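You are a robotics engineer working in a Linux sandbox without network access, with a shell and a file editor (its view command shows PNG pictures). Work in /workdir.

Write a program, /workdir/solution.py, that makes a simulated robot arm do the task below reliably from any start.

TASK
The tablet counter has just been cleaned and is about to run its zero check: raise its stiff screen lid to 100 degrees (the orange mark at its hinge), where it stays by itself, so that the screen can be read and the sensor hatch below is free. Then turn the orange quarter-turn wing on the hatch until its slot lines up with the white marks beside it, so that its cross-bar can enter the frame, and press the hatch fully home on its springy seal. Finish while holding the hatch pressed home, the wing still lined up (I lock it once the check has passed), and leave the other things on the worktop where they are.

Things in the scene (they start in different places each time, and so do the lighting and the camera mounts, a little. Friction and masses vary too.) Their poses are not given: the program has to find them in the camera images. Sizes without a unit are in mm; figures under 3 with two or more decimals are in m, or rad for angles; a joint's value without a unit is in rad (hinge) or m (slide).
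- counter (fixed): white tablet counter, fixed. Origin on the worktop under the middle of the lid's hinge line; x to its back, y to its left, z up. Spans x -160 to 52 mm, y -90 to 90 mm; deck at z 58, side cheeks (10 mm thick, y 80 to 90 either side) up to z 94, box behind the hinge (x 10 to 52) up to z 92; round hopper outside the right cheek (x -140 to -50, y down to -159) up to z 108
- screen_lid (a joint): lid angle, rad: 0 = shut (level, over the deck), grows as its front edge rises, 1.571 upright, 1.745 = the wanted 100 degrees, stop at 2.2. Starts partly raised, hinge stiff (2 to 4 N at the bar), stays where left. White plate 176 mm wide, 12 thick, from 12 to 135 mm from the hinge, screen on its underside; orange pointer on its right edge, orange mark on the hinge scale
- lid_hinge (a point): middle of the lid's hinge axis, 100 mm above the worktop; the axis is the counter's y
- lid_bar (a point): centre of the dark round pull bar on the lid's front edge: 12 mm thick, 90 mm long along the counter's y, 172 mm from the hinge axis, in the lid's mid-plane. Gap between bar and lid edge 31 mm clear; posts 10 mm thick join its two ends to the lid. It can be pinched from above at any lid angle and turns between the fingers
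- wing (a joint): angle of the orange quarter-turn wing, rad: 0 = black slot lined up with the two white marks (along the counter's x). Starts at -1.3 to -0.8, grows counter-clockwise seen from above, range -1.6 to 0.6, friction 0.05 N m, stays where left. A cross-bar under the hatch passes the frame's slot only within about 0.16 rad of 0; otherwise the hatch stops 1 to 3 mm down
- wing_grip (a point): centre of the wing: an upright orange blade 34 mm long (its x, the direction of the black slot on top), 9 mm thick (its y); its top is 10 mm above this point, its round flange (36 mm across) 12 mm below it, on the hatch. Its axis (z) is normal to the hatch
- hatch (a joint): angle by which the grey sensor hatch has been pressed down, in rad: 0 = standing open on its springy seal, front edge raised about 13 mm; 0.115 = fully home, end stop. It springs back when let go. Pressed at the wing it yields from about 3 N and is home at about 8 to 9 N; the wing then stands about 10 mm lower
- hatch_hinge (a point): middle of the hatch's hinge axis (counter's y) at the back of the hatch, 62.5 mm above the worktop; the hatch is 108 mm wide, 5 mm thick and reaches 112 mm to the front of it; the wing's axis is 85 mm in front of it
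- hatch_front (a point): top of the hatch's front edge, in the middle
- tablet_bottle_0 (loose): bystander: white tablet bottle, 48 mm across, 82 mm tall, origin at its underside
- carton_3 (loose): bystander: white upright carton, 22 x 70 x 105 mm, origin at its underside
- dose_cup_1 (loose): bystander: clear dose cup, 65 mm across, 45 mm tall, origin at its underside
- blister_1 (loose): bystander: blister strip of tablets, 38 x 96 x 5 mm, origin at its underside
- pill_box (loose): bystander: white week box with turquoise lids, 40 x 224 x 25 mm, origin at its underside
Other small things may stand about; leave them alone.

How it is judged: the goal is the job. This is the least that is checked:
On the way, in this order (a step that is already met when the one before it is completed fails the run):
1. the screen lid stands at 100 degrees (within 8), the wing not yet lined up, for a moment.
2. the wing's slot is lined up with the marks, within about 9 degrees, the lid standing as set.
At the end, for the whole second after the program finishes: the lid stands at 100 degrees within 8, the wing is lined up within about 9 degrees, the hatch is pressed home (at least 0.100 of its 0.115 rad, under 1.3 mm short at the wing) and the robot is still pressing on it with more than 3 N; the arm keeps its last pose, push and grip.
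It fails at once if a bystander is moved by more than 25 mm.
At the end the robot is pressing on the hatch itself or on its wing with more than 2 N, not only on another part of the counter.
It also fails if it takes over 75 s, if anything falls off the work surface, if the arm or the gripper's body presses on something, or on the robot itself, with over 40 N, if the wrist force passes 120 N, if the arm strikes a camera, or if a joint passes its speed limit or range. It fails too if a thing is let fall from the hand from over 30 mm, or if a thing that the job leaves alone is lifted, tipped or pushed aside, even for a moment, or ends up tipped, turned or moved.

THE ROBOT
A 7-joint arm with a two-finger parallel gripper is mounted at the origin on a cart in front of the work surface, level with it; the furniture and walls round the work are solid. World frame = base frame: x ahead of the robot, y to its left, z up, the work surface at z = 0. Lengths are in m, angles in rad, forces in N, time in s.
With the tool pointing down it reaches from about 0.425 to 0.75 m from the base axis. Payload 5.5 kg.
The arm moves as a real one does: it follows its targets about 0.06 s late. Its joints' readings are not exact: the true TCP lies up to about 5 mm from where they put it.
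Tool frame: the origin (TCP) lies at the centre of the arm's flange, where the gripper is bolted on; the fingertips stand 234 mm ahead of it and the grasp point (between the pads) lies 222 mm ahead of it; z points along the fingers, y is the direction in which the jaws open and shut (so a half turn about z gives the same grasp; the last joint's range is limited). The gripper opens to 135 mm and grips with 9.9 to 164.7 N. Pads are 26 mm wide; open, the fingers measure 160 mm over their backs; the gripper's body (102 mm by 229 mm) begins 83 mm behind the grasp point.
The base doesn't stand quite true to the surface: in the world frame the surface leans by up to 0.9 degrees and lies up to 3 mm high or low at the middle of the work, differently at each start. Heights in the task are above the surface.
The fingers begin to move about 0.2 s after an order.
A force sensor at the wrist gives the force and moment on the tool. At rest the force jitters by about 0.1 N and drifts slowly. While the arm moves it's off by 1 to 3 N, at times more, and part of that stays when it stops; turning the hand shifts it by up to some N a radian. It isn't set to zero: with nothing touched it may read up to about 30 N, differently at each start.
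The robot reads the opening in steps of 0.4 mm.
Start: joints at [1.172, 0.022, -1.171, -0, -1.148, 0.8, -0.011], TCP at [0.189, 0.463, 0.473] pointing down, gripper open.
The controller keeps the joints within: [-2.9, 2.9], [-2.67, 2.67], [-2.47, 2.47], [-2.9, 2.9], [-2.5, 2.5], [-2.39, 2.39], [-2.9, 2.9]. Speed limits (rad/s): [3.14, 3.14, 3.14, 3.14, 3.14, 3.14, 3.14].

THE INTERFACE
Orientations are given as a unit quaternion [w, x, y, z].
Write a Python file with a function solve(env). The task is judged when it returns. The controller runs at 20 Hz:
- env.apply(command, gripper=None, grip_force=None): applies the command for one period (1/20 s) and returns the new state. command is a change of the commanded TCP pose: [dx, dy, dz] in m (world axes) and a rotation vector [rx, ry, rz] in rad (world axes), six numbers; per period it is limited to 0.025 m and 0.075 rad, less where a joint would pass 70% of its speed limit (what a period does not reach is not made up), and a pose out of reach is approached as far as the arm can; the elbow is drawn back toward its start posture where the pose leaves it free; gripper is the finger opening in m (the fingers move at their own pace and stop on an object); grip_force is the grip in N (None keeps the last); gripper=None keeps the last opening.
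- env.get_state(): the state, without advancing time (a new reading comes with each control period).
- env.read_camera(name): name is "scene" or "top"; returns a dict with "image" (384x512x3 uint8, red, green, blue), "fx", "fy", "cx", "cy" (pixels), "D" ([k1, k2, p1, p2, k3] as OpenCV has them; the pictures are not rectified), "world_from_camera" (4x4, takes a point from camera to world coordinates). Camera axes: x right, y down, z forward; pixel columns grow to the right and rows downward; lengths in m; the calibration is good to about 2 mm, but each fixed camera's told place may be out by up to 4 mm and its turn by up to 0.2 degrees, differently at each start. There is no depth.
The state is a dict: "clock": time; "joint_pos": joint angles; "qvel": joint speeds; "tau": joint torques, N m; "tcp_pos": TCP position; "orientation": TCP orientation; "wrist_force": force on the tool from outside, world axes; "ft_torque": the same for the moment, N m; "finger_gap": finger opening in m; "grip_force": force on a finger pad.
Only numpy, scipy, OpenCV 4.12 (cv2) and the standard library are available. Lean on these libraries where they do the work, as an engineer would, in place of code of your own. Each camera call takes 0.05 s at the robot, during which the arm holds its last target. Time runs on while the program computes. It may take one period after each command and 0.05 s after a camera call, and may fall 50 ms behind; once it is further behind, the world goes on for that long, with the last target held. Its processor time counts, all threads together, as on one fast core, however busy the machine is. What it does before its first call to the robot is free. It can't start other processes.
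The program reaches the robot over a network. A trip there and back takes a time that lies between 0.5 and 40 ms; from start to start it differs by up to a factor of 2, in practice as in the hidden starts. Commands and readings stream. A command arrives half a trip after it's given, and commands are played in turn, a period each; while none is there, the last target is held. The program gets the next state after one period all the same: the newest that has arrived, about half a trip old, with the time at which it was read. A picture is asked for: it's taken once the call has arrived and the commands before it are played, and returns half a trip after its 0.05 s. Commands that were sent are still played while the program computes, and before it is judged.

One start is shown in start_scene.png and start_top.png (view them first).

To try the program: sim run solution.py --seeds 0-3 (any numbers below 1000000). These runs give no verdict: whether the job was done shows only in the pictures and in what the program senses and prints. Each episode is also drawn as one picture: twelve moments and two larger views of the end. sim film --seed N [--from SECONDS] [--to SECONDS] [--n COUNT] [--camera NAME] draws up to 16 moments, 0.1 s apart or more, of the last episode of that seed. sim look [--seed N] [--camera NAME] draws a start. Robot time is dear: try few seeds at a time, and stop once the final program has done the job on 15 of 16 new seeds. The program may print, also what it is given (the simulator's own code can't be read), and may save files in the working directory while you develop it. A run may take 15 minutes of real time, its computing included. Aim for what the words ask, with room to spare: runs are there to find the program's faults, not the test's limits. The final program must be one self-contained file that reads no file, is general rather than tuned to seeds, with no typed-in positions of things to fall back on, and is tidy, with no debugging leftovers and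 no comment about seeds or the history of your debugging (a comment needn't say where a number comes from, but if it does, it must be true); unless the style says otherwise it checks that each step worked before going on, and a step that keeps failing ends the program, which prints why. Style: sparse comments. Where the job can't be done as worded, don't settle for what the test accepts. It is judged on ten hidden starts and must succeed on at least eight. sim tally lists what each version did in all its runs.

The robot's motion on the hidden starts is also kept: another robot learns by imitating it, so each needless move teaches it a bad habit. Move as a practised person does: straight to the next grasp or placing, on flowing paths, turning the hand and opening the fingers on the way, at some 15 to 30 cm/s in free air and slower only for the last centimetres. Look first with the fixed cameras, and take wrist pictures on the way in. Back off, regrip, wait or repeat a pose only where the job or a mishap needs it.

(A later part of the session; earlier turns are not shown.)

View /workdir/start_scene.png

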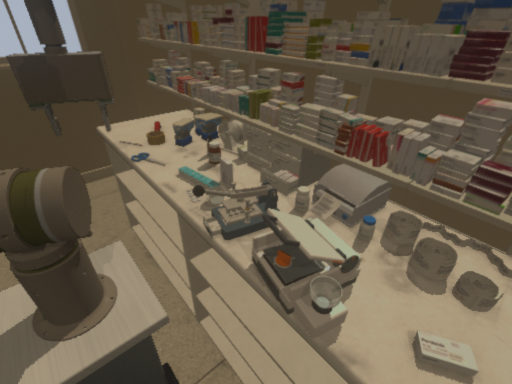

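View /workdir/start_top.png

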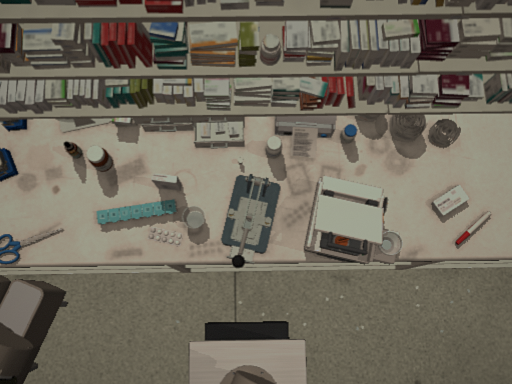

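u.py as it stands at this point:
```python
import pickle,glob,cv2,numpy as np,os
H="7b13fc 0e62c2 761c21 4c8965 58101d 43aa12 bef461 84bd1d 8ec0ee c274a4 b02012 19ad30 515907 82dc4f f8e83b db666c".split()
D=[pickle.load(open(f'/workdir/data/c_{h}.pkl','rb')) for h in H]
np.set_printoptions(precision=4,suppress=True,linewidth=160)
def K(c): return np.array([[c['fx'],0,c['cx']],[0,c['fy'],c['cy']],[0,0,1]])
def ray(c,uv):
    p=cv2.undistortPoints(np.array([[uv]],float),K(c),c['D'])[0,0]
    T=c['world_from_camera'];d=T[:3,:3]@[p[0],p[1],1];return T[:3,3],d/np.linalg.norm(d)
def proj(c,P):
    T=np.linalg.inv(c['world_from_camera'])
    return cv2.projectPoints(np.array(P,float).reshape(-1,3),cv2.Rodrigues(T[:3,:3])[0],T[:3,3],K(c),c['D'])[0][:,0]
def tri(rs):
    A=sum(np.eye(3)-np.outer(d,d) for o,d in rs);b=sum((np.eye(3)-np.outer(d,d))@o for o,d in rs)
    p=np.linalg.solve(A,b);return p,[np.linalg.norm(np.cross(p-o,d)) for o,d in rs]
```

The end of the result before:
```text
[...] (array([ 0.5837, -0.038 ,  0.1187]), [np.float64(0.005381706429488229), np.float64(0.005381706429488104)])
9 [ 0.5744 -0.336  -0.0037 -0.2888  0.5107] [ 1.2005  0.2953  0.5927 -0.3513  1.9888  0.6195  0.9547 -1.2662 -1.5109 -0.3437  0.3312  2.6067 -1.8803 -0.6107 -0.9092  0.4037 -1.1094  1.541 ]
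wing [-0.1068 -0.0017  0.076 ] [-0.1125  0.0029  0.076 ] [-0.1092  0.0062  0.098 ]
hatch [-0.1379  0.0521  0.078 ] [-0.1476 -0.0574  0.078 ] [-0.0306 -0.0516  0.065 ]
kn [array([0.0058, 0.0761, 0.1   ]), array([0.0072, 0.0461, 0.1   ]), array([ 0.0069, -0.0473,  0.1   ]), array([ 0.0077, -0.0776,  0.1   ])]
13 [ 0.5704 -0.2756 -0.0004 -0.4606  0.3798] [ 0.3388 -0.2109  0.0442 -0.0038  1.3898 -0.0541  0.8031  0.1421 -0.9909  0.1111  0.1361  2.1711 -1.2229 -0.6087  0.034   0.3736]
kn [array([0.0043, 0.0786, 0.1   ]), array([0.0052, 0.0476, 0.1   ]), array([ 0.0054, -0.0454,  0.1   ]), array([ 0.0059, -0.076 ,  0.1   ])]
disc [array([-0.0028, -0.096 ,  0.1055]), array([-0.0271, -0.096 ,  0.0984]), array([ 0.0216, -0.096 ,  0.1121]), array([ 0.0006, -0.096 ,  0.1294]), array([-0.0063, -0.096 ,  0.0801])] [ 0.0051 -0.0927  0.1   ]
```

```bash
cd /workdir; cat > vis.py <<'E'
"""Raise the tablet counter's lid, line up the hatch's wing and hold the hatch pressed home."""
import cv2
import numpy as np
from scipy.interpolate import CubicSpline
from scipy.ndimage import map_coordinates
from scipy.optimize import least_squares
from scipy.spatial.transform import Rotation as Rot

# Counter geometry, in the counter's frame (m, rad).
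LID_HINGE = np.array([0.0, 0.0, 0.100])
BAR_REACH, BAR_RADIUS = 0.172, 0.006
LID_GOAL = 1.745
HATCH_HINGE = np.array([-0.027, 0.0, 0.0625])
HATCH_OPEN = 0.115
WING_REACH, WING_HEIGHT = 0.085, 0.018
BLADE = np.array([0.034, 0.009, 0.022])


class Failure(Exception):
    pass


def rot(axis, angle):
    return Rot.from_euler(axis, angle)


def on_lid(angle, points):
    """Counter coordinates of points given for the shut lid, from its hinge."""
    return LID_HINGE + rot("y", angle).apply(points)


def on_hatch(points):
    """Counter coordinates of points given for the level hatch, from its hinge."""
    return HATCH_HINGE + rot("y", HATCH_OPEN).apply(points)


WING = on_hatch([-WING_REACH, 0, WING_HEIGHT])


class Counter:
    def __init__(self, origin, yaw, lid):
        self.origin, self.yaw, self.lid = np.array(origin, float), yaw, lid
        self.rot = rot("z", yaw)

    def world(self, points):
        return self.origin + self.rot.apply(points)

    def local(self, points):
        return self.rot.inv().apply(points - self.origin)


# ---------------------------------------------------------------- vision

class View:
    def __init__(self, shot):
        self.K = np.array([[shot["fx"], 0, shot["cx"]], [0, shot["fy"], shot["cy"]], [0, 0, 1]])
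        self.D = np.asarray(shot["D"], float)
        pose = np.asarray(shot["world_from_camera"])
        self.R, self.eye = pose[:3, :3], pose[:3, 3]
        rgb = cv2.undistort(shot["image"], self.K, self.D).astype(np.float32) + 4
        self.light = np.log(cv2.GaussianBlur(rgb.mean(axis=2), (0, 0), 0.6))
        r, g, b = cv2.split(rgb)
        self.warmth = (r - b) / (r + b)
        self.orange = (r > 1.4 * g) & (g > 1.15 * b) & (r > 50)

    def project(self, points):
        p = (points - self.eye) @ self.R @ self.K.T
        return p[..., :2] / p[..., 2:]

    def at_height(self, pixel, z):
        ray = self.R @ np.linalg.solve(self.K, [*pixel, 1.0])
        return self.eye + ray * (z - self.eye[2]) / ray[2]

    def sample(self, pixels):
        return map_coordinates(self.light, [pixels[..., 1], pixels[..., 0]], order=1, mode="nearest")

    def orange_spots(self):
        _, _, stats, centres = cv2.connectedComponentsWithStats(self.orange.astype(np.uint8))
        return [self.at_height(c, WING[2] - 0.006) for c, s in zip(centres[1:], stats[1:]) if s[4] >= 12]


def line(a, b, n):
    return np.linspace(a, b, n + 2)[1:-1]


def rough_poses(views):
    """Best (score, counter) round each orange spot both cameras see, from dark and light parts."""
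    scene, top = views
    below = top.orange_spots()
    steps = np.arange(-0.008, 0.009, 0.004)
    shifts = np.stack(np.meshgrid(steps, steps, [0.0]), -1).reshape(-1, 3)
    lids = np.arange(0.15, 0.85, 0.05)
    dark = np.vstack([line([-BAR_REACH, -0.045, 0], [-BAR_REACH, 0.045, 0], 5)]
                     + [line([0, s * 0.047, 0.004], [0, s * 0.077, 0.004], 3) for s in (-1, 1)])
    light = np.array([[x, y, 0.006] for x in (-0.025, -0.125) for y in (-0.075, -0.03, 0.03, 0.075)])
    points = np.array([on_lid(a, np.vstack([dark, light])) for a in lids]) - WING * [1, 1, 0]
    weights = np.r_[np.full(len(dark), -1 / len(dark)), np.full(len(light), 1 / len(light))]
    found = []
    for spot in scene.orange_spots():
        if not any(np.linalg.norm(spot - other) < 0.03 for other in below):
            continue
        wings = spot * [1, 1, 0] + shifts
        yaws = np.arctan2(spot[1], spot[0]) + np.arange(-0.9, 0.9, 0.04)
        turned = np.einsum("yij,lpj->ylpi", rot("z", yaws[:, None]).as_matrix(), points)
        cloud = wings[:, None, None, None] + turned
        score = sum(v.sample(v.project(cloud)) @ weights for v in views)
        w, y, l = np.unravel_index(score.argmax(), score.shape)
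        origin = wings[w] - rot("z", yaws[y]).apply(WING * [1, 1, 0])
        found.append((score.max(), Counter(origin, yaws[y], lids[l])))
    return found


def hidden(points, eye, lid):
    """Which points (counter frame) the lid, the cheeks, the hopper or the bar hide from the eye."""
    along = points[:, None] + np.arange(0.004, 0.2, 0.003)[:, None] * unit(eye - points)[:, None]
    at_lid = (along - LID_HINGE) @ rot("y", lid).as_matrix()

    def inside(p, low, high):
        return ((p > low) & (p < high)).all(axis=2).any(axis=1)

    return (inside(at_lid, [-0.134, -0.087, -0.005], [-0.013, 0.087, 0.005])
            | inside(at_lid, [-0.176, -0.049, -0.004], [-0.168, 0.049, 0.004])
            | inside(along, [-0.160, -0.090, 0], [0.052, -0.080, 0.094])
            | inside(along, [-0.140, -0.159, 0], [-0.050, -0.090, 0.108]))


def unit(v):
    return v / np.linalg.norm(v, axis=-1, keepdims=True)


def outline(counter, eye):
    """Visible edge samples: point, tangent, direction to the lighter side, whether that side
    is known, and whether the sample moves with the lid."""
    lid, eye, rows = counter.lid, counter.local(eye), []

    def edge(points, outward, signed, moves):
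        tangent = unit(np.gradient(points, axis=0))
        rows.append(np.c_[points, tangent, np.broadcast_to(outward, points.shape),
                          np.tile([signed, moves], (len(points), 1))])

    def rod(a, b, radius, n, moves):
        side = unit(np.cross(b - a, eye - a))
        for s in (side, -side):
            edge(line(a, b, n) + radius * s, s, True, moves)

    rod(*on_lid(lid, [[-BAR_REACH, -0.042, 0], [-BAR_REACH, 0.042, 0]]), BAR_RADIUS, 12, True)
    for s in (-1, 1):
        rod(*on_lid(lid, [[-0.166, s * 0.045, 0], [-0.138, s * 0.045, 0]]), 0.005, 4, True)
        rod(LID_HINGE + [0, s * 0.047, 0], LID_HINGE + [0, s * 0.077, 0], KN_R, 5, False)
        edge(on_lid(lid, line([-0.135, s * 0.088, 0.005], [-0.030, s * 0.088, 0.005], 12)), [0, -s, 0], False, True)
        edge(on_hatch(line([-0.112, s * 0.054, 0], [0, s * 0.054, 0], 12)), [0, s, 0], True, False)
    back = rot("y", lid).apply([1, 0, 0])
    edge(on_lid(lid, line([-0.135, -0.088, 0.002], [-0.135, 0.088, 0.002], 18)), back, True, True)
    edge(on_lid(lid, line([-0.012, -0.080, 0.006], [-0.012, 0.080, 0.006], 16)), -back, True, True)
    edge(on_hatch(line([-0.112, -0.054, -0.002], [-0.112, 0.054, -0.002], 12)), [-1, 0, 0], True, False)
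    turn = np.linspace(0, 2 * np.pi, 20, endpoint=False)
    rim = np.c_[np.cos(turn), np.zeros(20), np.sin(turn)]
    if abs(unit(eye)[1]) > 0.3 and eye[1] < 0:
        edge(LID_HINGE + [0, DISC_Y, 0] + DISC_R * rim, rim, True, False)
    rows = np.vstack(rows)
    rows = rows[~hidden(rows[:, :3], eye, lid)]
    return rows[:, :3], rows[:, 3:6], rows[:, 6:9], rows[:, 9] > 0, rows[:, 10] > 0

KN_R, DISC_Y, DISC_R = 0.008, -0.094, 0.026


def match_edges(view, counter, shift, reach):
    """Pair the model's edge samples with the strongest picture edge within reach pixels."""
    points, tangent, outward, signed, moves = outline(counter, view.eye)
    pixels = view.project(counter.world(points))
    normal = unit(view.project(counter.world(points + 1e-3 * tangent)) - pixels)[:, ::-1] * [1, -1]
    lighter = view.project(counter.world(points + 1e-3 * outward)) - pixels
    normal *= np.sign((normal * lighter).sum(axis=1, keepdims=True))
    offsets = np.arange(-reach, reach + 0.01, 0.125)
    probes = (pixels + shift)[:, None] + offsets[:, None] * normal[:, None]
    step = np.exp(view.sample(probes + 0.6 * normal[:, None])) - np.exp(view.sample(probes - 0.6 * normal[:, None]))
    step = np.where(signed[:, None], step, abs(step))
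    best, rows = step.argmax(axis=1), np.arange(len(points))
    good = (step[rows, best] > 5) & (best > 0) & (best < len(offsets) - 1)
    return points[good], moves[good], normal[good], probes[rows, best][good], good.mean()


def refine(views, counter):
    """Fit pose and lid angle to the edges; each camera may be off by a pixel or so."""
    x = np.r_[counter.origin, counter.yaw, counter.lid, np.zeros(4)]
    for reach in (3.5, 2.5, 2.0, 1.5):
        matches = [match_edges(v, counter, s, reach) for v, s in zip(views, x[5:].reshape(2, 2))]

        def misfit(x, lid=counter.lid):
            trial, errors = Counter(x[:3], x[3], x[4]), []
            for view, shift, (points, moves, normal, seen, _) in zip(views, x[5:].reshape(2, 2), matches):
                points = np.where(moves[:, None], on_lid(x[4] - lid, points - LID_HINGE), points)
                errors.append(((view.project(trial.world(points)) + shift - seen) * normal).sum(axis=1))
            return np.concatenate(errors + [0.4 * x[5:], [0.4 * x[2] / 0.004]])

        x = least_squares(misfit, x, loss="soft_l1", f_scale=0.5, x_scale="jac", max_nfev=8).x
        counter = Counter(x[:3], x[3], x[4])
    counter.shift = x[5:].reshape(2, 2); counter.rms = np.sqrt(np.mean(misfit(x)**2))
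    return counter, min(m[-1] for m in matches)
E
cat > t3.py <<'E'
from u import *
import vis,time
from vis import *
O=[];FIT=[]
for i,d in enumerate(D):
    t=time.process_time()
    vs=[View(d[n]) for n in('scene','top')]
    f=rough_poses(vs);s,c0=max(f,key=lambda a:a[0]);t1=time.process_time()
    c,q=refine(vs,c0)
    print(i,np.round([a[0] for a in f],2),c.origin,round(c.yaw,3),round(c.lid,3),'d',(c.origin-c0.origin)*1e3,round(c.yaw-c0.yaw,2),round(c.lid-c0.lid,2),round(q,2),round(c.rms,2),c.shift.ravel().round(1),round(t1-t,2),round(time.process_time()-t1,2))
    FIT.append((c.origin,c.yaw,c.lid,c.shift))
    r=[]
    for v,n,sh in zip(vs,('scene','top'),c.shift):
        ce=v.project(c.world([-.07,0,.11])).astype(int);w=55;S=6
        im=cv2.undistort(d[n]['image'],v.K,v.D)[ce[1]-w:ce[1]+w,ce[0]-w:ce[0]+w,::-1]
        im=cv2.resize((255*(im/200.).clip(0,1)**.7).astype('uint8'),None,fx=S,fy=S,interpolation=cv2.INTER_CUBIC)
        for p in v.project(c.world(outline(c,v.eye)[0]))+sh: cv2.circle(im,tuple(((p-ce+w+.5)*S).astype(int)),2,(0,0,255),-1)
        r.append(im)
    O.append(cv2.vconcat(r))
pickle.dump(FIT,open('fit.pkl','wb'))
cv2.imwrite('z.png',cv2.hconcat([O[i] for i in(1,9,13)]))
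E
OMP_NUM_THREADS=1 python3 t3.py
```

View /workdir/z.png

```text
0 [1.76] [ 0.5544 -0.3415 -0.001 ] -0.547 0.521 d [-4.8389 -1.3067 -0.9691] 0.02 0.02 0.77 0.56 [ 1.2 -0.9 -0.4 -2.4] 0.09 0.05
1 [1.74] [ 0.5529 -0.2689 -0.003 ] -0.223 0.426 d [ 2.2376 -1.2832 -3.0088] -0.02 0.03 0.66 0.59 [-0.5 -0.8 -2.5  1.5] 0.07 0.06
2 [0.45 1.69] [ 0.5309 -0.3339 -0.0084] -0.514 0.477 d [ 0.3619  3.6762 -8.4348] 0.01 -0.02 0.75 0.56 [ 1.1 -1.1  1.1 -3.7] 0.14 0.06
3 [2.05] [ 0.5214 -0.3461 -0.0059] -0.353 0.359 d [ 5.0026  4.4834 -5.8775] 0.0 -0.04 0.75 0.55 [-0.1 -1.   1.4 -0.9] 0.09 0.05
4 [1.12 0.65 1.72] [ 0.5802 -0.3099  0.0031] -0.53 0.469 d [ 2.9502 -0.2326  3.0608] -0.02 -0.03 0.8 0.54 [-0.   1.2  1.9  3.1] 0.19 0.07
5 [2.18] [ 0.57   -0.2829 -0.0133] -0.455 0.361 d [  6.6409   4.7318 -13.2972] -0.0 0.01 0.81 0.57 [-0.1 -2.9  0.6  0.7] 0.07 0.05
6 [1.03 1.68] [ 0.5504 -0.3298  0.0063] -0.412 0.565 d [-4.7701  5.1372  6.3165] 0.01 0.01 0.8 0.66 [ 1.   0.3  0.8 -1.3] 0.11 0.05
7 [1.99] [ 0.5548 -0.2728 -0.0111] -0.469 0.404 d [  4.7141   4.133  -11.0756] 0.01 -0.05 0.71 0.55 [ 0.2 -2.5  0.1 -2.2] 0.07 0.05
8 [1.63] [ 0.5176 -0.2792  0.0286] -0.261 0.55 d [-23.4984 -17.6884  28.5776] 0.01 0.05 0.71 0.82 [ -1.8   1.2 -10.8  -5.2] 0.07 0.05
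9 [0.57 2.03] [ 0.5759 -0.3373 -0.0011] -0.286 0.498 d [ 0.9003 -7.4086 -1.0832] -0.0 -0.0 0.78 0.56 [-1.4 -0.4  0.3 -1. ] 0.11 0.05
10 [0.77 1.7 ] [ 0.5792 -0.3445  0.0002] -0.503 0.464 d [1.2596 2.8753 0.1915] 0.02 0.01 0.72 0.56 [ 0.4 -0.   0.9  0.5] 0.12 0.05
11 [2.09] [ 0.5274 -0.3101 -0.0012] -0.536 0.372 d [ 7.0407  4.9124 -1.173 ] -0.0 0.02 0.76 0.49 [0.4 1.8 1.6 2. ] 0.07 0.05
12 [2.19] [ 0.5362 -0.2641 -0.0002] -0.494 0.397 d [ 6.5207  6.4364 -0.1881] 0.02 -0.0 0.79 0.48 [0.1 0.  0.4 0.7] 0.07 0.05
13 [1.91] [ 0.5736 -0.2754 -0.0058] -0.459 0.37 d [ 5.6963  2.1291 -5.7601] 0.01 -0.03 0.79 0.53 [-0.5 -1.3  0.8 -0.9] 0.07 0.05
14 [1.79] [ 0.5763 -0.3248  0.0008] -0.259 0.457 d [ 4.2164 -0.8078  0.7925] -0.02 0.01 0.68 0.56 [-0.8  1.   1.1  2.8] 0.1 0.09
15 [1.78] [ 0.5549 -0.2885 -0.0078] -0.539 0.467 d [ 0.2448 -4.2757 -7.832 ] -0.01 0.02 0.7 0.62 [-0.5 -2.4 -2.7 -2.2] 0.07 0.08
```

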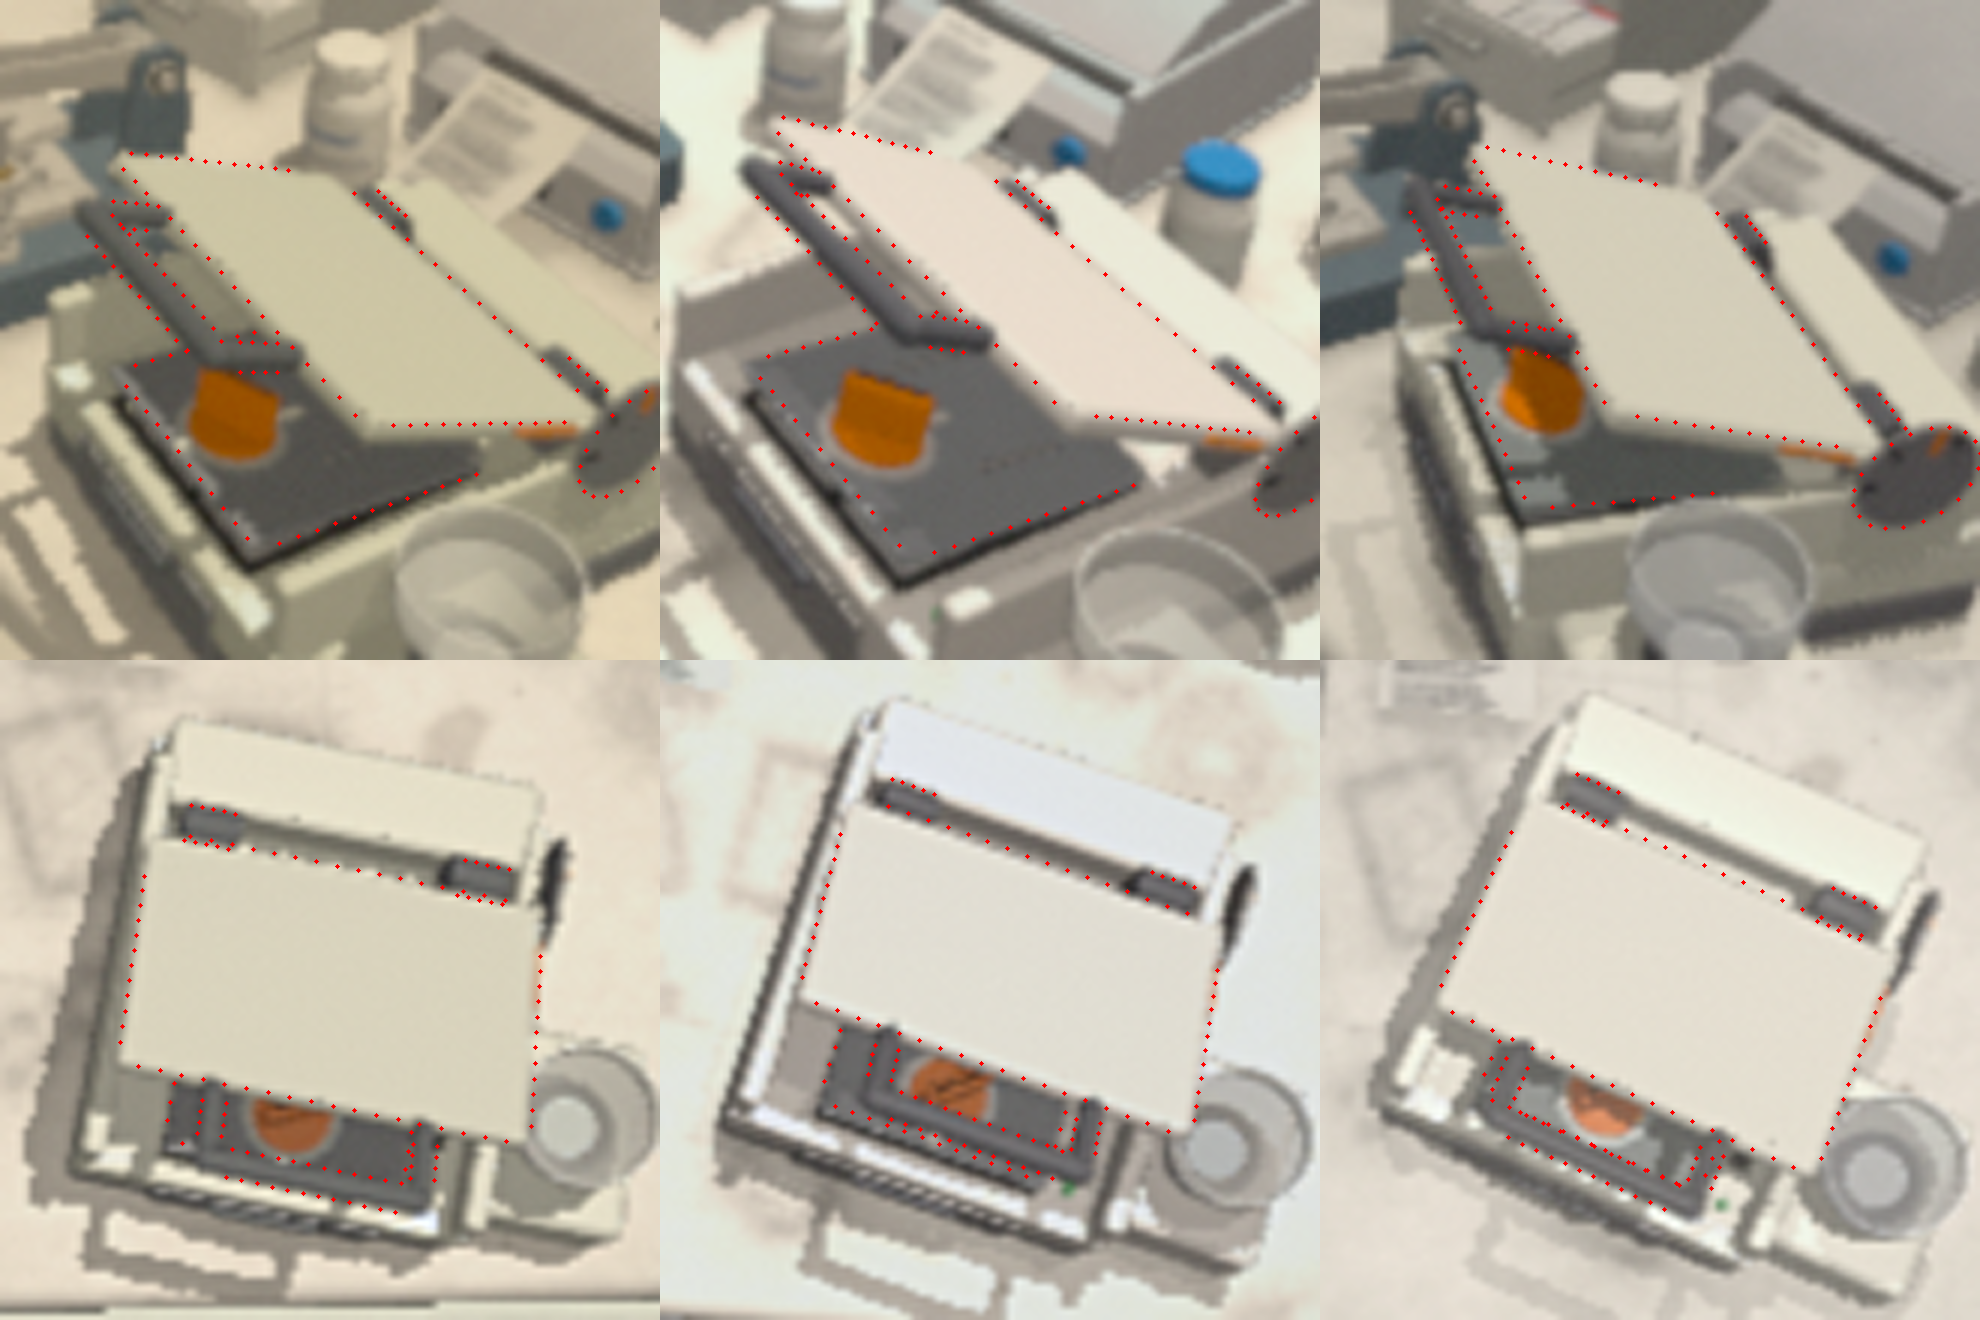

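```bash
cd /workdir; python3 - <<'E'
s=open('vis.py').read()
s=s.replace("""            return np.concatenate(errors + [0.4 * x[5:], [0.4 * x[2] / 0.004]])
""","""            errors = np.concatenate(errors)
            return np.r_[errors / (1 + (errors / 0.5) ** 2) ** 0.3, 0.8 * x[5:], 0.8 * x[2] / 0.004]
""").replace('loss="soft_l1", f_scale=0.5, ','').replace("[-0.027, 0.0, 0.0625]","[-0.032, 0.0, 0.0625]")
s=s.replace("line([-0.112, s * 0.054, 0], [0, s * 0.054, 0], 12)","line([-0.112, s * 0.054, 0.0025 * s], [0, s * 0.054, 0.0025 * s], 12)").replace("-0.054, -0.002], [-0.112, 0.054, -0.002]","-0.054, -0.0025], [-0.112, 0.054, -0.0025]")
open('vis.py','w').write(s)
E
OMP_NUM_THREADS=1 python3 t3.py
cat > t4.py <<'E'
from u import *
from vis import *
FIT=pickle.load(open('fit.pkl','rb'))
# mean picture on planes of the counter's frame
def warp(n,fn,u,v):
    acc=[]
    for d,(o,y,l,sh) in zip(D,FIT):
        vw=View(d[n]);c=Counter(o,y,l);U,V=np.meshgrid(u,v)
        P=fn(U.ravel(),V.ravel(),l);px=(vw.project(c.world(P))+sh[int(n=='top')]).reshape(*U.shape,2).astype('f4')
        im=cv2.undistort(d[n]['image'],vw.K,vw.D);acc.append(cv2.remap(im,px[...,0],px[...,1],cv2.INTER_CUBIC))
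    im=np.median(acc,0)[...,::-1];im=(255*(im/190).clip(0,1)**.7).astype('uint8').copy()
    for k in range(0,len(u),50): im[:,k]=im[:,k]//2+[0,100,0]
    for k in range(0,len(v),50): im[k]=im[k]//2+[0,100,0]
    return im
u=np.arange(-.08,.08,.0002);v=np.arange(0.01,-.13,-.0002)
h=lambda z:(lambda U,V,l:on_hatch(np.c_[V,-U,0*U+z]))
cv2.imwrite('z2.png',cv2.vconcat([cv2.hconcat([warp(n,h(z),u,v) for n in('scene','top')]) for z in(.005,.027)]))
E
python3 t4.py
```

View /workdir/z2.png

```text
0 [1.77] [ 0.5564 -0.3423  0.0007] -0.549 0.528 d [-2.9904  0.6741  0.7463] 0.02 0.03 0.86 0.43 [-0.   0.2 -0.8 -1. ] 0.12 0.12
1 [1.75] [ 0.5516 -0.2635 -0.0014] -0.22 0.428 d [ 0.0002  1.0965 -1.4269] -0.02 0.03 0.71 0.39 [ 1.   0.1 -0.6  1. ] 0.11 0.11
2 [0.45 1.68] [ 0.5323 -0.3358 -0.0034] -0.513 0.491 d [ 1.5002  0.2951 -3.4154] 0.01 -0.01 0.82 0.42 [-0.9  0.6 -0.4 -2.1] 0.17 0.11
3 [2.07] [ 0.52   -0.3472 -0.002 ] -0.353 0.37 d [-1.0312 -2.8708 -2.0012] 0.0 0.02 0.81 0.4 [-0.6  0.1  0.5 -0.9] 0.12 0.11
4 [1.11 0.67 1.71] [ 0.5713 -0.3122  0.0044] -0.518 0.495 d [-2.3006  3.9105  4.3608] -0.01 -0.0 0.89 0.41 [ 0.5 -0.2 -0.3  0.7] 0.25 0.12
5 [2.18] [ 0.5649 -0.2834 -0.0021] -0.456 0.375 d [ 1.0617  2.4265 -2.0504] -0.0 0.03 0.89 0.42 [ 0.1 -0.1 -0.3 -0.1] 0.12 0.11
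6 [1.04 1.67] [ 0.5514 -0.3318  0.0045] -0.413 0.571 d [-4.343   1.1861  4.5221] 0.01 0.02 0.84 0.43 [-0.1 -0.2  0.1 -0.5] 0.19 0.12
7 [2.03] [ 0.5541 -0.2731 -0.0021] -0.475 0.418 d [ 3.5738  2.0821 -2.0575] 0.0 -0.03 0.78 0.42 [-0.4  0.3 -0.5 -1.2] 0.11 0.12
8 [1.68] [ 0.5354 -0.2612  0.0039] -0.265 0.545 d [-6.4859  1.5575  3.9176] 0.0 0.05 0.79 0.41 [ 0.4 -0.2 -0.7 -0.4] 0.12 0.07
9 [0.58 2.01] [ 0.5741 -0.336   0.0004] -0.284 0.504 d [-1.713  -4.7247  0.3663] -0.0 0.0 0.8 0.4 [-0.7  0.4  0.2 -1.1] 0.13 0.09
10 [0.76 1.7 ] [ 0.575  -0.3457  0.0024] -0.497 0.481 d [-5.451   0.1352  2.3542] -0.01 0.03 0.81 0.41 [ 0.2 -0.  -0.4 -0.1] 0.11 0.07
11 [2.11] [ 0.523  -0.3121 -0.0019] -0.526 0.386 d [ 2.3998  5.4569 -1.8664] 0.01 0.04 0.78 0.38 [0.4 0.3 0.1 0.5] 0.07 0.06
12 [2.17] [ 0.5344 -0.2647  0.0005] -0.493 0.402 d [2.2737 4.2419 0.5459] -0.01 0.0 0.87 0.36 [ 0.1 -0.1 -0.   0.2] 0.07 0.07
13 [1.9] [ 0.5736 -0.2753 -0.0025] -0.459 0.374 d [ 5.2489  0.4605 -2.5196] 0.01 -0.03 0.83 0.37 [-0.8 -0.2  0.6 -0.6] 0.07 0.07
14 [1.75] [ 0.5692 -0.3257  0.0012] -0.251 0.472 d [-3.7761 -4.5639  1.2256] -0.01 0.02 0.63 0.41 [ 0.2 -0.1  0.   0.5] 0.07 0.07
15 [1.78] [ 0.5581 -0.2834 -0.004 ] -0.549 0.477 d [ 3.0414  3.3327 -3.9938] -0.02 0.03 0.8 0.43 [ 0.5  0.7 -1.  -0.1] 0.07 0.07
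```

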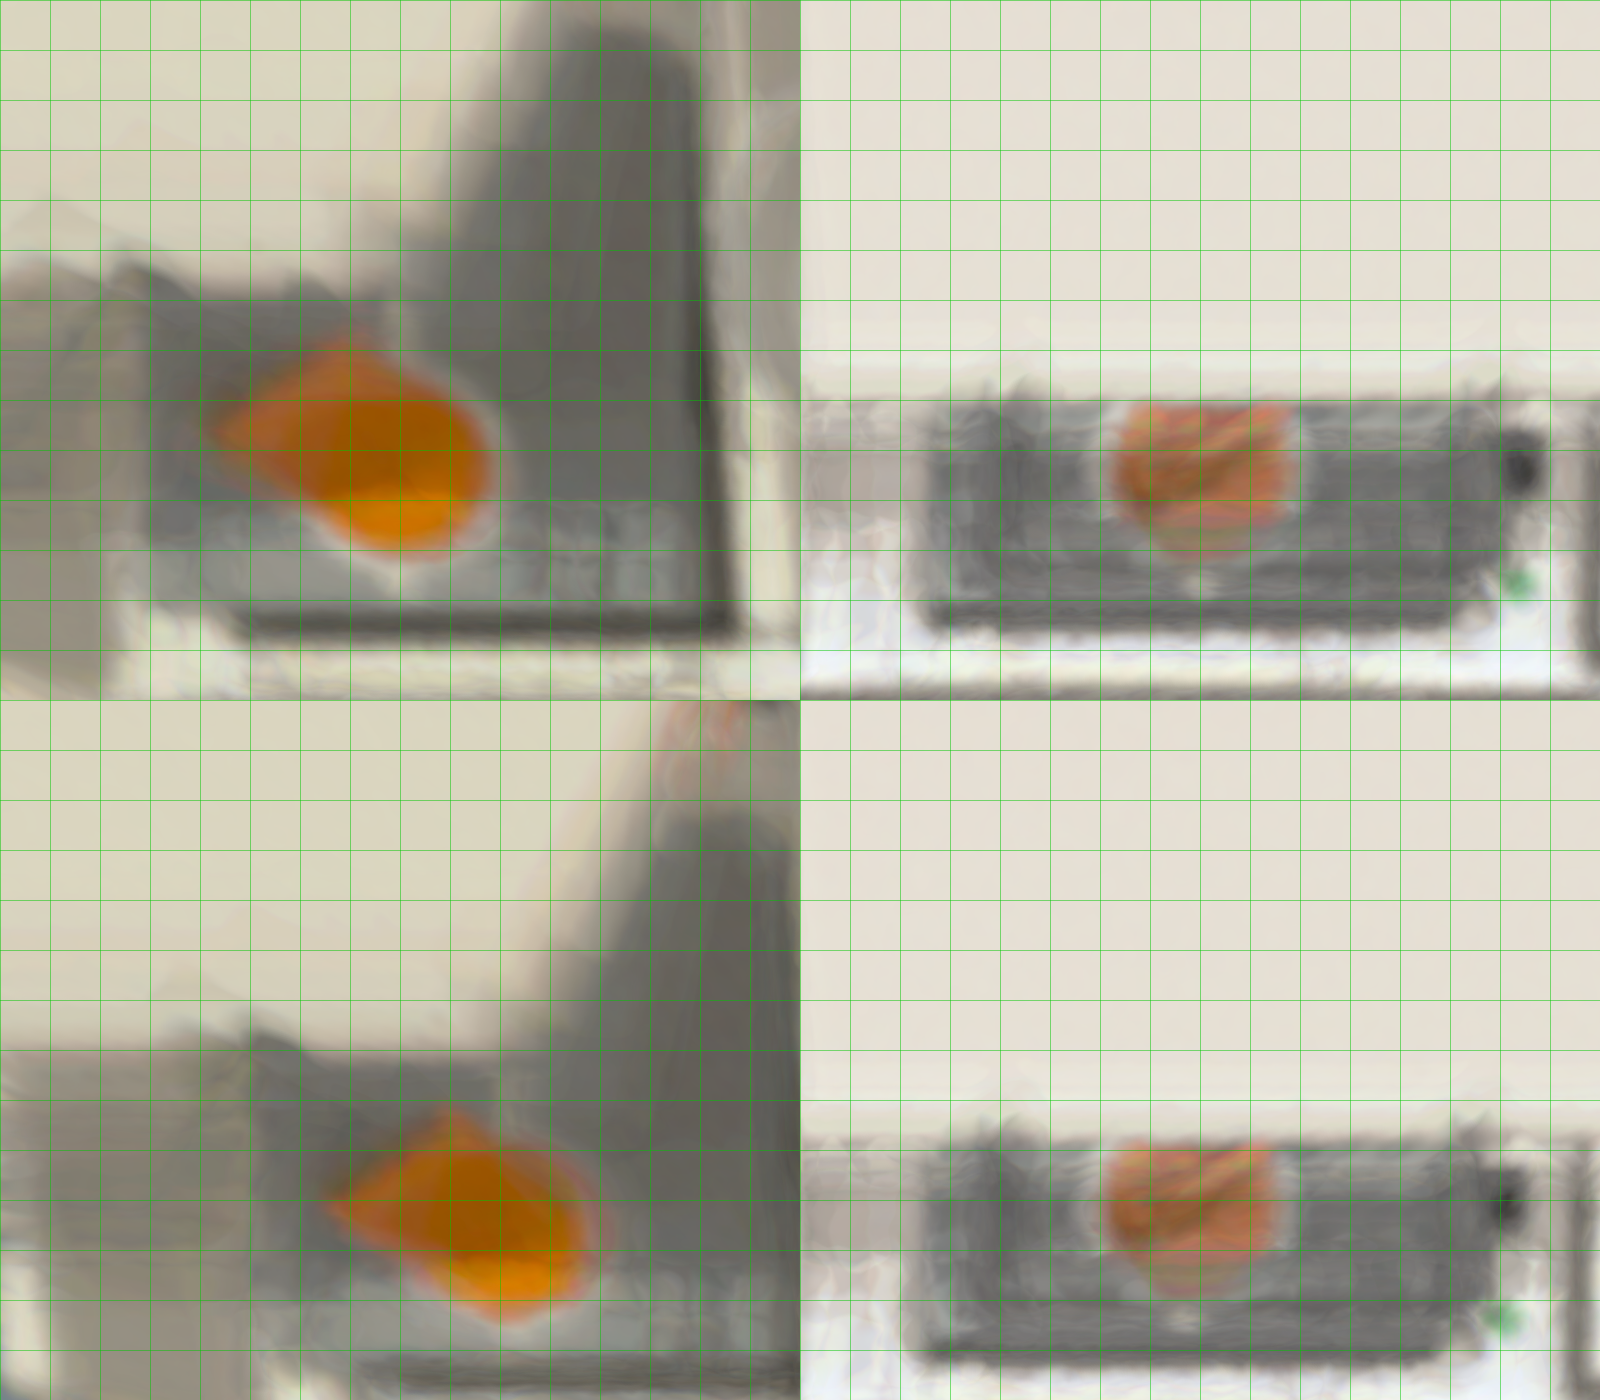

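```bash
cd /workdir; sed -i 's/WING_REACH, WING_HEIGHT = 0.085, 0.018/WING_REACH, WING_HEIGHT = 0.085, 0.017/; s/import CubicSpline/import BSpline/' vis.py
cat > mot.py <<'E'


def find_counter(env):
    for _ in range(3):
        views = [View(env.read_camera(name)) for name in ("scene", "top")]
        score, counter = max(rough_poses(views), key=lambda found: found[0], default=(0, None))
        if score > 1.0:
            counter, matched = refine(views, counter)
            if matched > 0.45:
                return counter
    raise Failure("the counter was not found in the pictures")


def wing_angle(view, counter):
    """Angle of the wing whose drawn silhouette best matches the orange in the picture."""
    zoom, half, slack = 4, 15, 4
    corner = np.round(view.project(counter.world(WING))).astype(int) - half
    u, v = corner - slack
    size = 2 * (half + slack)
    patch = np.clip((view.warmth[v:v + size, u:u + size] - 0.3) / 0.35, 0, 1)
    patch = cv2.resize(patch, None, fx=zoom, fy=zoom, interpolation=cv2.INTER_LINEAR)
    turn = np.linspace(0, 2 * np.pi, 24)
    flange = np.c_[0.018 * np.cos(turn), 0.018 * np.sin(turn), np.full(24, -0.012)]
    blade = np.array(list(np.ndindex(2, 2, 2))) * BLADE + [-0.017, -0.0045, -0.012]
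    angles, scores = np.arange(-1.6, -0.5, 0.025), []
    for angle in angles:
        drawn = np.zeros((2 * half * zoom,) * 2, np.float32)
        for part in (flange, rot("z", angle).apply(blade)):
            pixels = view.project(counter.world(on_hatch(part + [-WING_REACH, 0, WING_HEIGHT])))
            hull = cv2.convexHull(np.int32(((pixels - corner + 0.5) * zoom - 0.5) * 16))
            cv2.fillConvexPoly(drawn, hull, 1.0, shift=4)
        drawn = cv2.GaussianBlur(drawn, (0, 0), 0.6 * zoom)
        scores.append(cv2.matchTemplate(patch, drawn, cv2.TM_CCOEFF_NORMED).max())
    print("wing", angles[np.argmax(scores)], max(scores))
    if max(scores) < 0.7:
        raise Failure("the wing cannot be seen")
    return angles[np.argmax(scores)]


# ---------------------------------------------------------------- motion

PERIOD = 0.05
GRASP_DEPTH = 0.222
ACROSS_BAR = -np.pi / 2


def curve(*controls):
    """Smooth path from the first pose to the last, drawn towards those between."""
    k = min(3, len(controls) - 1)
    knots = np.r_[np.zeros(k), np.linspace(0, 1, len(controls) - k + 1), np.ones(k)]
    return BSpline(knots, np.array(controls), k)(np.linspace(0, 1, 300))


def timed(path, speed, creep=0.0, accel=0.6):
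    """One pose per period along the path, easing in and out, slow for the last creep metres."""
    steps = np.linalg.norm(np.diff(path, axis=0) * [1, 1, 1, 0.22, 0.2], axis=1)
    length = np.r_[0, np.cumsum(steps)]
    done = length[1:] - steps / 2
    left = length[-1] - done
    pace = np.minimum.reduce([np.full_like(done, speed), np.sqrt(2 * accel * done), np.sqrt(2 * accel * left),
                              np.sqrt(0.05 ** 2 + 2 * accel * np.maximum(left - creep, 0))])
    clock = np.r_[0, np.cumsum(steps / pace)]
    ticks = np.linspace(0, clock[-1], int(np.ceil(clock[-1] / PERIOD)) + 1)[1:]
    return np.column_stack([np.interp(ticks, clock, column) for column in path.T])


class Hand:
    """Poses are [x, y, z, lean, turn]: the grasp point in the counter's frame, the hand's lean
    towards the counter's front, and its turn (0 with the jaws along the counter's y)."""

    def __init__(self, env, counter):
        self.env, self.counter = env, counter
        self.state = env.get_state()
        self.flange, self.attitude = self.measured()
        jaws = self.attitude.apply([0, 1, 0])
        turn = np.arctan2(-jaws[0], jaws[1]) - counter.yaw
        self.pose = np.r_[self.grasp_point(), 0, turn]
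        self.give = np.zeros(3)  # how far the hand has yielded from the poses asked for
        self.tare()

    def measured(self):
        return np.array(self.state["tcp_pos"]), Rot.from_quat(self.state["orientation"], scalar_first=True)

    def grasp_point(self):
        flange, attitude = self.measured()
        return self.counter.local(flange + attitude.apply([0, 0, GRASP_DEPTH]))

    @property
    def gap(self):
        return self.state["finger_gap"]

    @property
    def force(self):
        return self.counter.rot.inv().apply(self.state["wrist_force"] - self.bias)

    def tare(self):
        self.bias = np.array(self.state["wrist_force"])

    def step(self, pose=None, opening=None, grip=None):
        if pose is not None:
            self.pose = np.array(pose)
        attitude = self.counter.rot * rot("YZY", [-self.pose[3], self.pose[4], np.pi])
        flange = self.counter.world(self.pose[:3] + self.give) - attitude.apply([0, 0, GRASP_DEPTH])
        command = np.r_[flange - self.flange, (attitude * self.attitude.inv()).as_rotvec()]
        command /= max(1, np.linalg.norm(command[:3]) / 0.024, np.linalg.norm(command[3:]) / 0.074)
        self.flange = self.flange + command[:3]
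        self.attitude = Rot.from_rotvec(command[3:]) * self.attitude
        self.state = self.env.apply(command, gripper=opening, grip_force=grip)
        DBG(self)

    def comply(self, axes, slack):
        """Yield along the given unit axes to force beyond the slack."""
        for axis in np.atleast_2d(axes):
            push = self.force @ axis
            self.give += axis * np.clip(3e-5 * (push - np.clip(push, -slack, slack)), -6e-4, 6e-4)

    def jaw_axis(self):
        return (self.counter.rot.inv() * self.attitude).apply([0, 1, 0])

    def reach(self, path, opening):
        """Move to a grasp; False if the fingers strike something over the last centimetres."""
        poses = timed(path, 0.3, creep=0.015)
        for pose in poses:
            if np.linalg.norm(pose[:3] - poses[-1, :3]) > 0.025:
                self.tare()
            self.step(pose, opening)
            if np.linalg.norm(self.force) > 9:
                return False
        return True

    def pinch(self, grip):
        """Close the fingers, letting the hand centre itself on what they meet."""
        gaps = []
        for tick in range(40):
            self.step(opening=0.0, grip=grip)
            if tick == 3:
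                self.tare()
            elif tick > 3:
                self.comply(self.jaw_axis(), 1.0)
            gaps.append(self.gap)
            if tick > 6 and gaps[-3] - gaps[-1] < 3e-4 and abs(self.force @ self.jaw_axis()) < 3:
                break
        return self.gap


def backed(pose, distance):
    """The pose drawn back along the fingers."""
    return pose + distance * np.array([-np.sin(pose[3]), 0, np.cos(pose[3]), 0, 0])


def bar_pose(lid, lean):
    return backed(np.r_[on_lid(lid, [-BAR_REACH, 0, 0]), lean, ACROSS_BAR], -0.004)


def swing(hand, goal):
    """Path round the robot's base at the present height, then down the fingers' line."""
    counter, over = hand.counter, backed(goal, 0.10)
    a, b = (complex(*counter.world(p[:3])[:2]) for p in (hand.pose, over))
    controls = [hand.pose]
    for share in (0.2, 0.45, 0.75):
        spot = 1.04 * a * (b / a) ** share
        xy = counter.local(np.array([spot.real, spot.imag, 0]))[:2]
        controls.append(np.r_[xy, max(hand.pose[2], over[2]), (hand.pose + share * (goal - hand.pose))[3:]])
    return curve(*controls, over, backed(goal, 0.05), goal)


def solve(env):
    counter = find_counter(env)
    print(counter.origin, counter.yaw, counter.lid)
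    hand = Hand(env, counter)
    ok = hand.reach(swing(hand, bar_pose(counter.lid, 0)), 0.031)
    print("reach", ok)
    if not ok: return
    print("bar", hand.pinch(12), hand.give)
    lids = np.linspace(counter.lid, LID_GOAL, 200)
    leans = 0.5 * np.linspace(0, 1, 200) ** 1.5
    for pose in timed(np.array([bar_pose(a, b) for a, b in zip(lids, leans)]), 0.15):
        hand.step(pose)
        hand.comply(unit(pose[:3] - LID_HINGE), 3.0)
        if np.linalg.norm(hand.force) > 35: return
    for _ in range(3): hand.step()
    print("raised", hand.gap, hand.give)
    hand.step(opening=0.03)
    view = View(env.read_camera("scene")); env.read_camera("top")
    angle = wing_angle(view, counter)
    while hand.gap < 0.024: hand.step()
    goal = backed(np.r_[WING, 0.2, angle], 0.007)
    out = backed(hand.pose, 0.04)
    mid = np.r_[goal[0] - 0.02, 0, out[2] - 0.01, 0.3, (out[4] + angle) / 2]
    ok = hand.reach(curve(hand.pose, out, mid, backed(goal, 0.09), backed(goal, 0.04), goal), 0.03)
    print("reach", ok)
    if not ok: return
    print("wing", hand.pinch(12), hand.give)
    end = backed(np.r_[WING, 0, 0], 0.007)
    for pose in timed(curve(hand.pose, end), 0.2):
        hand.step(pose)
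        hand.comply(hand.jaw_axis(), 2.0)
        if np.linalg.norm(hand.force) > 35: return
    for _ in range(5): hand.step(grip=50)
    hand.tare()
    for _ in range(40):
        hand.step(hand.pose + [-0.00012, 0, -0.0005, 0, 0])
        if hand.force[2] > 16: break
    for _ in range(10): hand.step()
    env.read_camera("scene")
E
cat > wrap.py <<'E'

LOG=[];PICS=[]
def DBG(h):
    s=h.state
    LOG.append(np.r_[s['clock'],h.pose,h.give,h.grasp_point(),h.force,h.gap,s['grip_force'],s['joint_pos'],(h.measured()[1]*h.attitude.inv()).magnitude(),s['wrist_force'],s['ft_torque']])
_solve=solve
class _E:
    def __init__(s,e): s.e=e
    def __getattr__(s,n): return getattr(s.e,n)
    def read_camera(s,n):
        r=s.e.read_camera(n);PICS.append((n,r));return r
def solve(env):
    import pickle
    try: _solve(_E(env))
    finally:
        T=PICS[0][1]['world_from_camera'];k='%d_%d'%(T[0,3]*1e5,-T[1,3]*1e5)
        pickle.dump((np.array(LOG),PICS),open('/workdir/data/r_%s.pkl'%k,'wb'));print(k)
E
cat vis.py mot.py wrap.py > dev.py; sim run dev.py --seeds 0
cat > show.py <<'E'
import pickle,sys,numpy as np
L,P=pickle.load(open(f'data/r_{sys.argv[1]}.pkl','rb'))
a,b,st=map(float,sys.argv[2:5])
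for r in L[(L[:,0]>=a)&(L[:,0]<=b)][::int(st)]:
    f=lambda v,m='%6.1f':' '.join(m%x for x in v)
    print('%5.2f'%r[0],f(r[1:4]*1e3),f(r[4:6],'%5.2f'),'|g',f(r[6:9]*1e3,'%4.1f'),'|e',f((r[9:12]-r[1:4]-r[6:9])*1e3,'%5.1f'),'|F',f(r[12:15],'%5.1f'),'|%5.1f %4.1f'%(r[15]*1e3,r[16]),'|',f(r[17:25],'%5.2f'))
E
```

```text
seed 0: ran (15.25 s, 0.12 s of it while the program computed)
  peaks (forces smoothed over 0.04 s; joint_speed as a share of its limit): {'wrist_N': 28.28, 'joint_speed': 0.31}
  printed:
    [ 0.55642396 -0.34227295  0.00082268] -0.5494844076290908 0.5280774277106032
    reach True
    bar 0.011808 [-4.10945815e-04 -9.12483012e-20 -1.01305965e-35]
    raised 0.011808 [-1.23997394e-03 -9.12483012e-20  2.02944306e-03]
    wing -1.2250000000000014 0.9544422
    reach True
    wing 0.010332000000000001 [-8.48088927e-05  4.24638076e-04  2.26360661e-03]
    7432_57709
seed 0 drawn, picture: /workdir/pics/film_17_0.png
1 run
```

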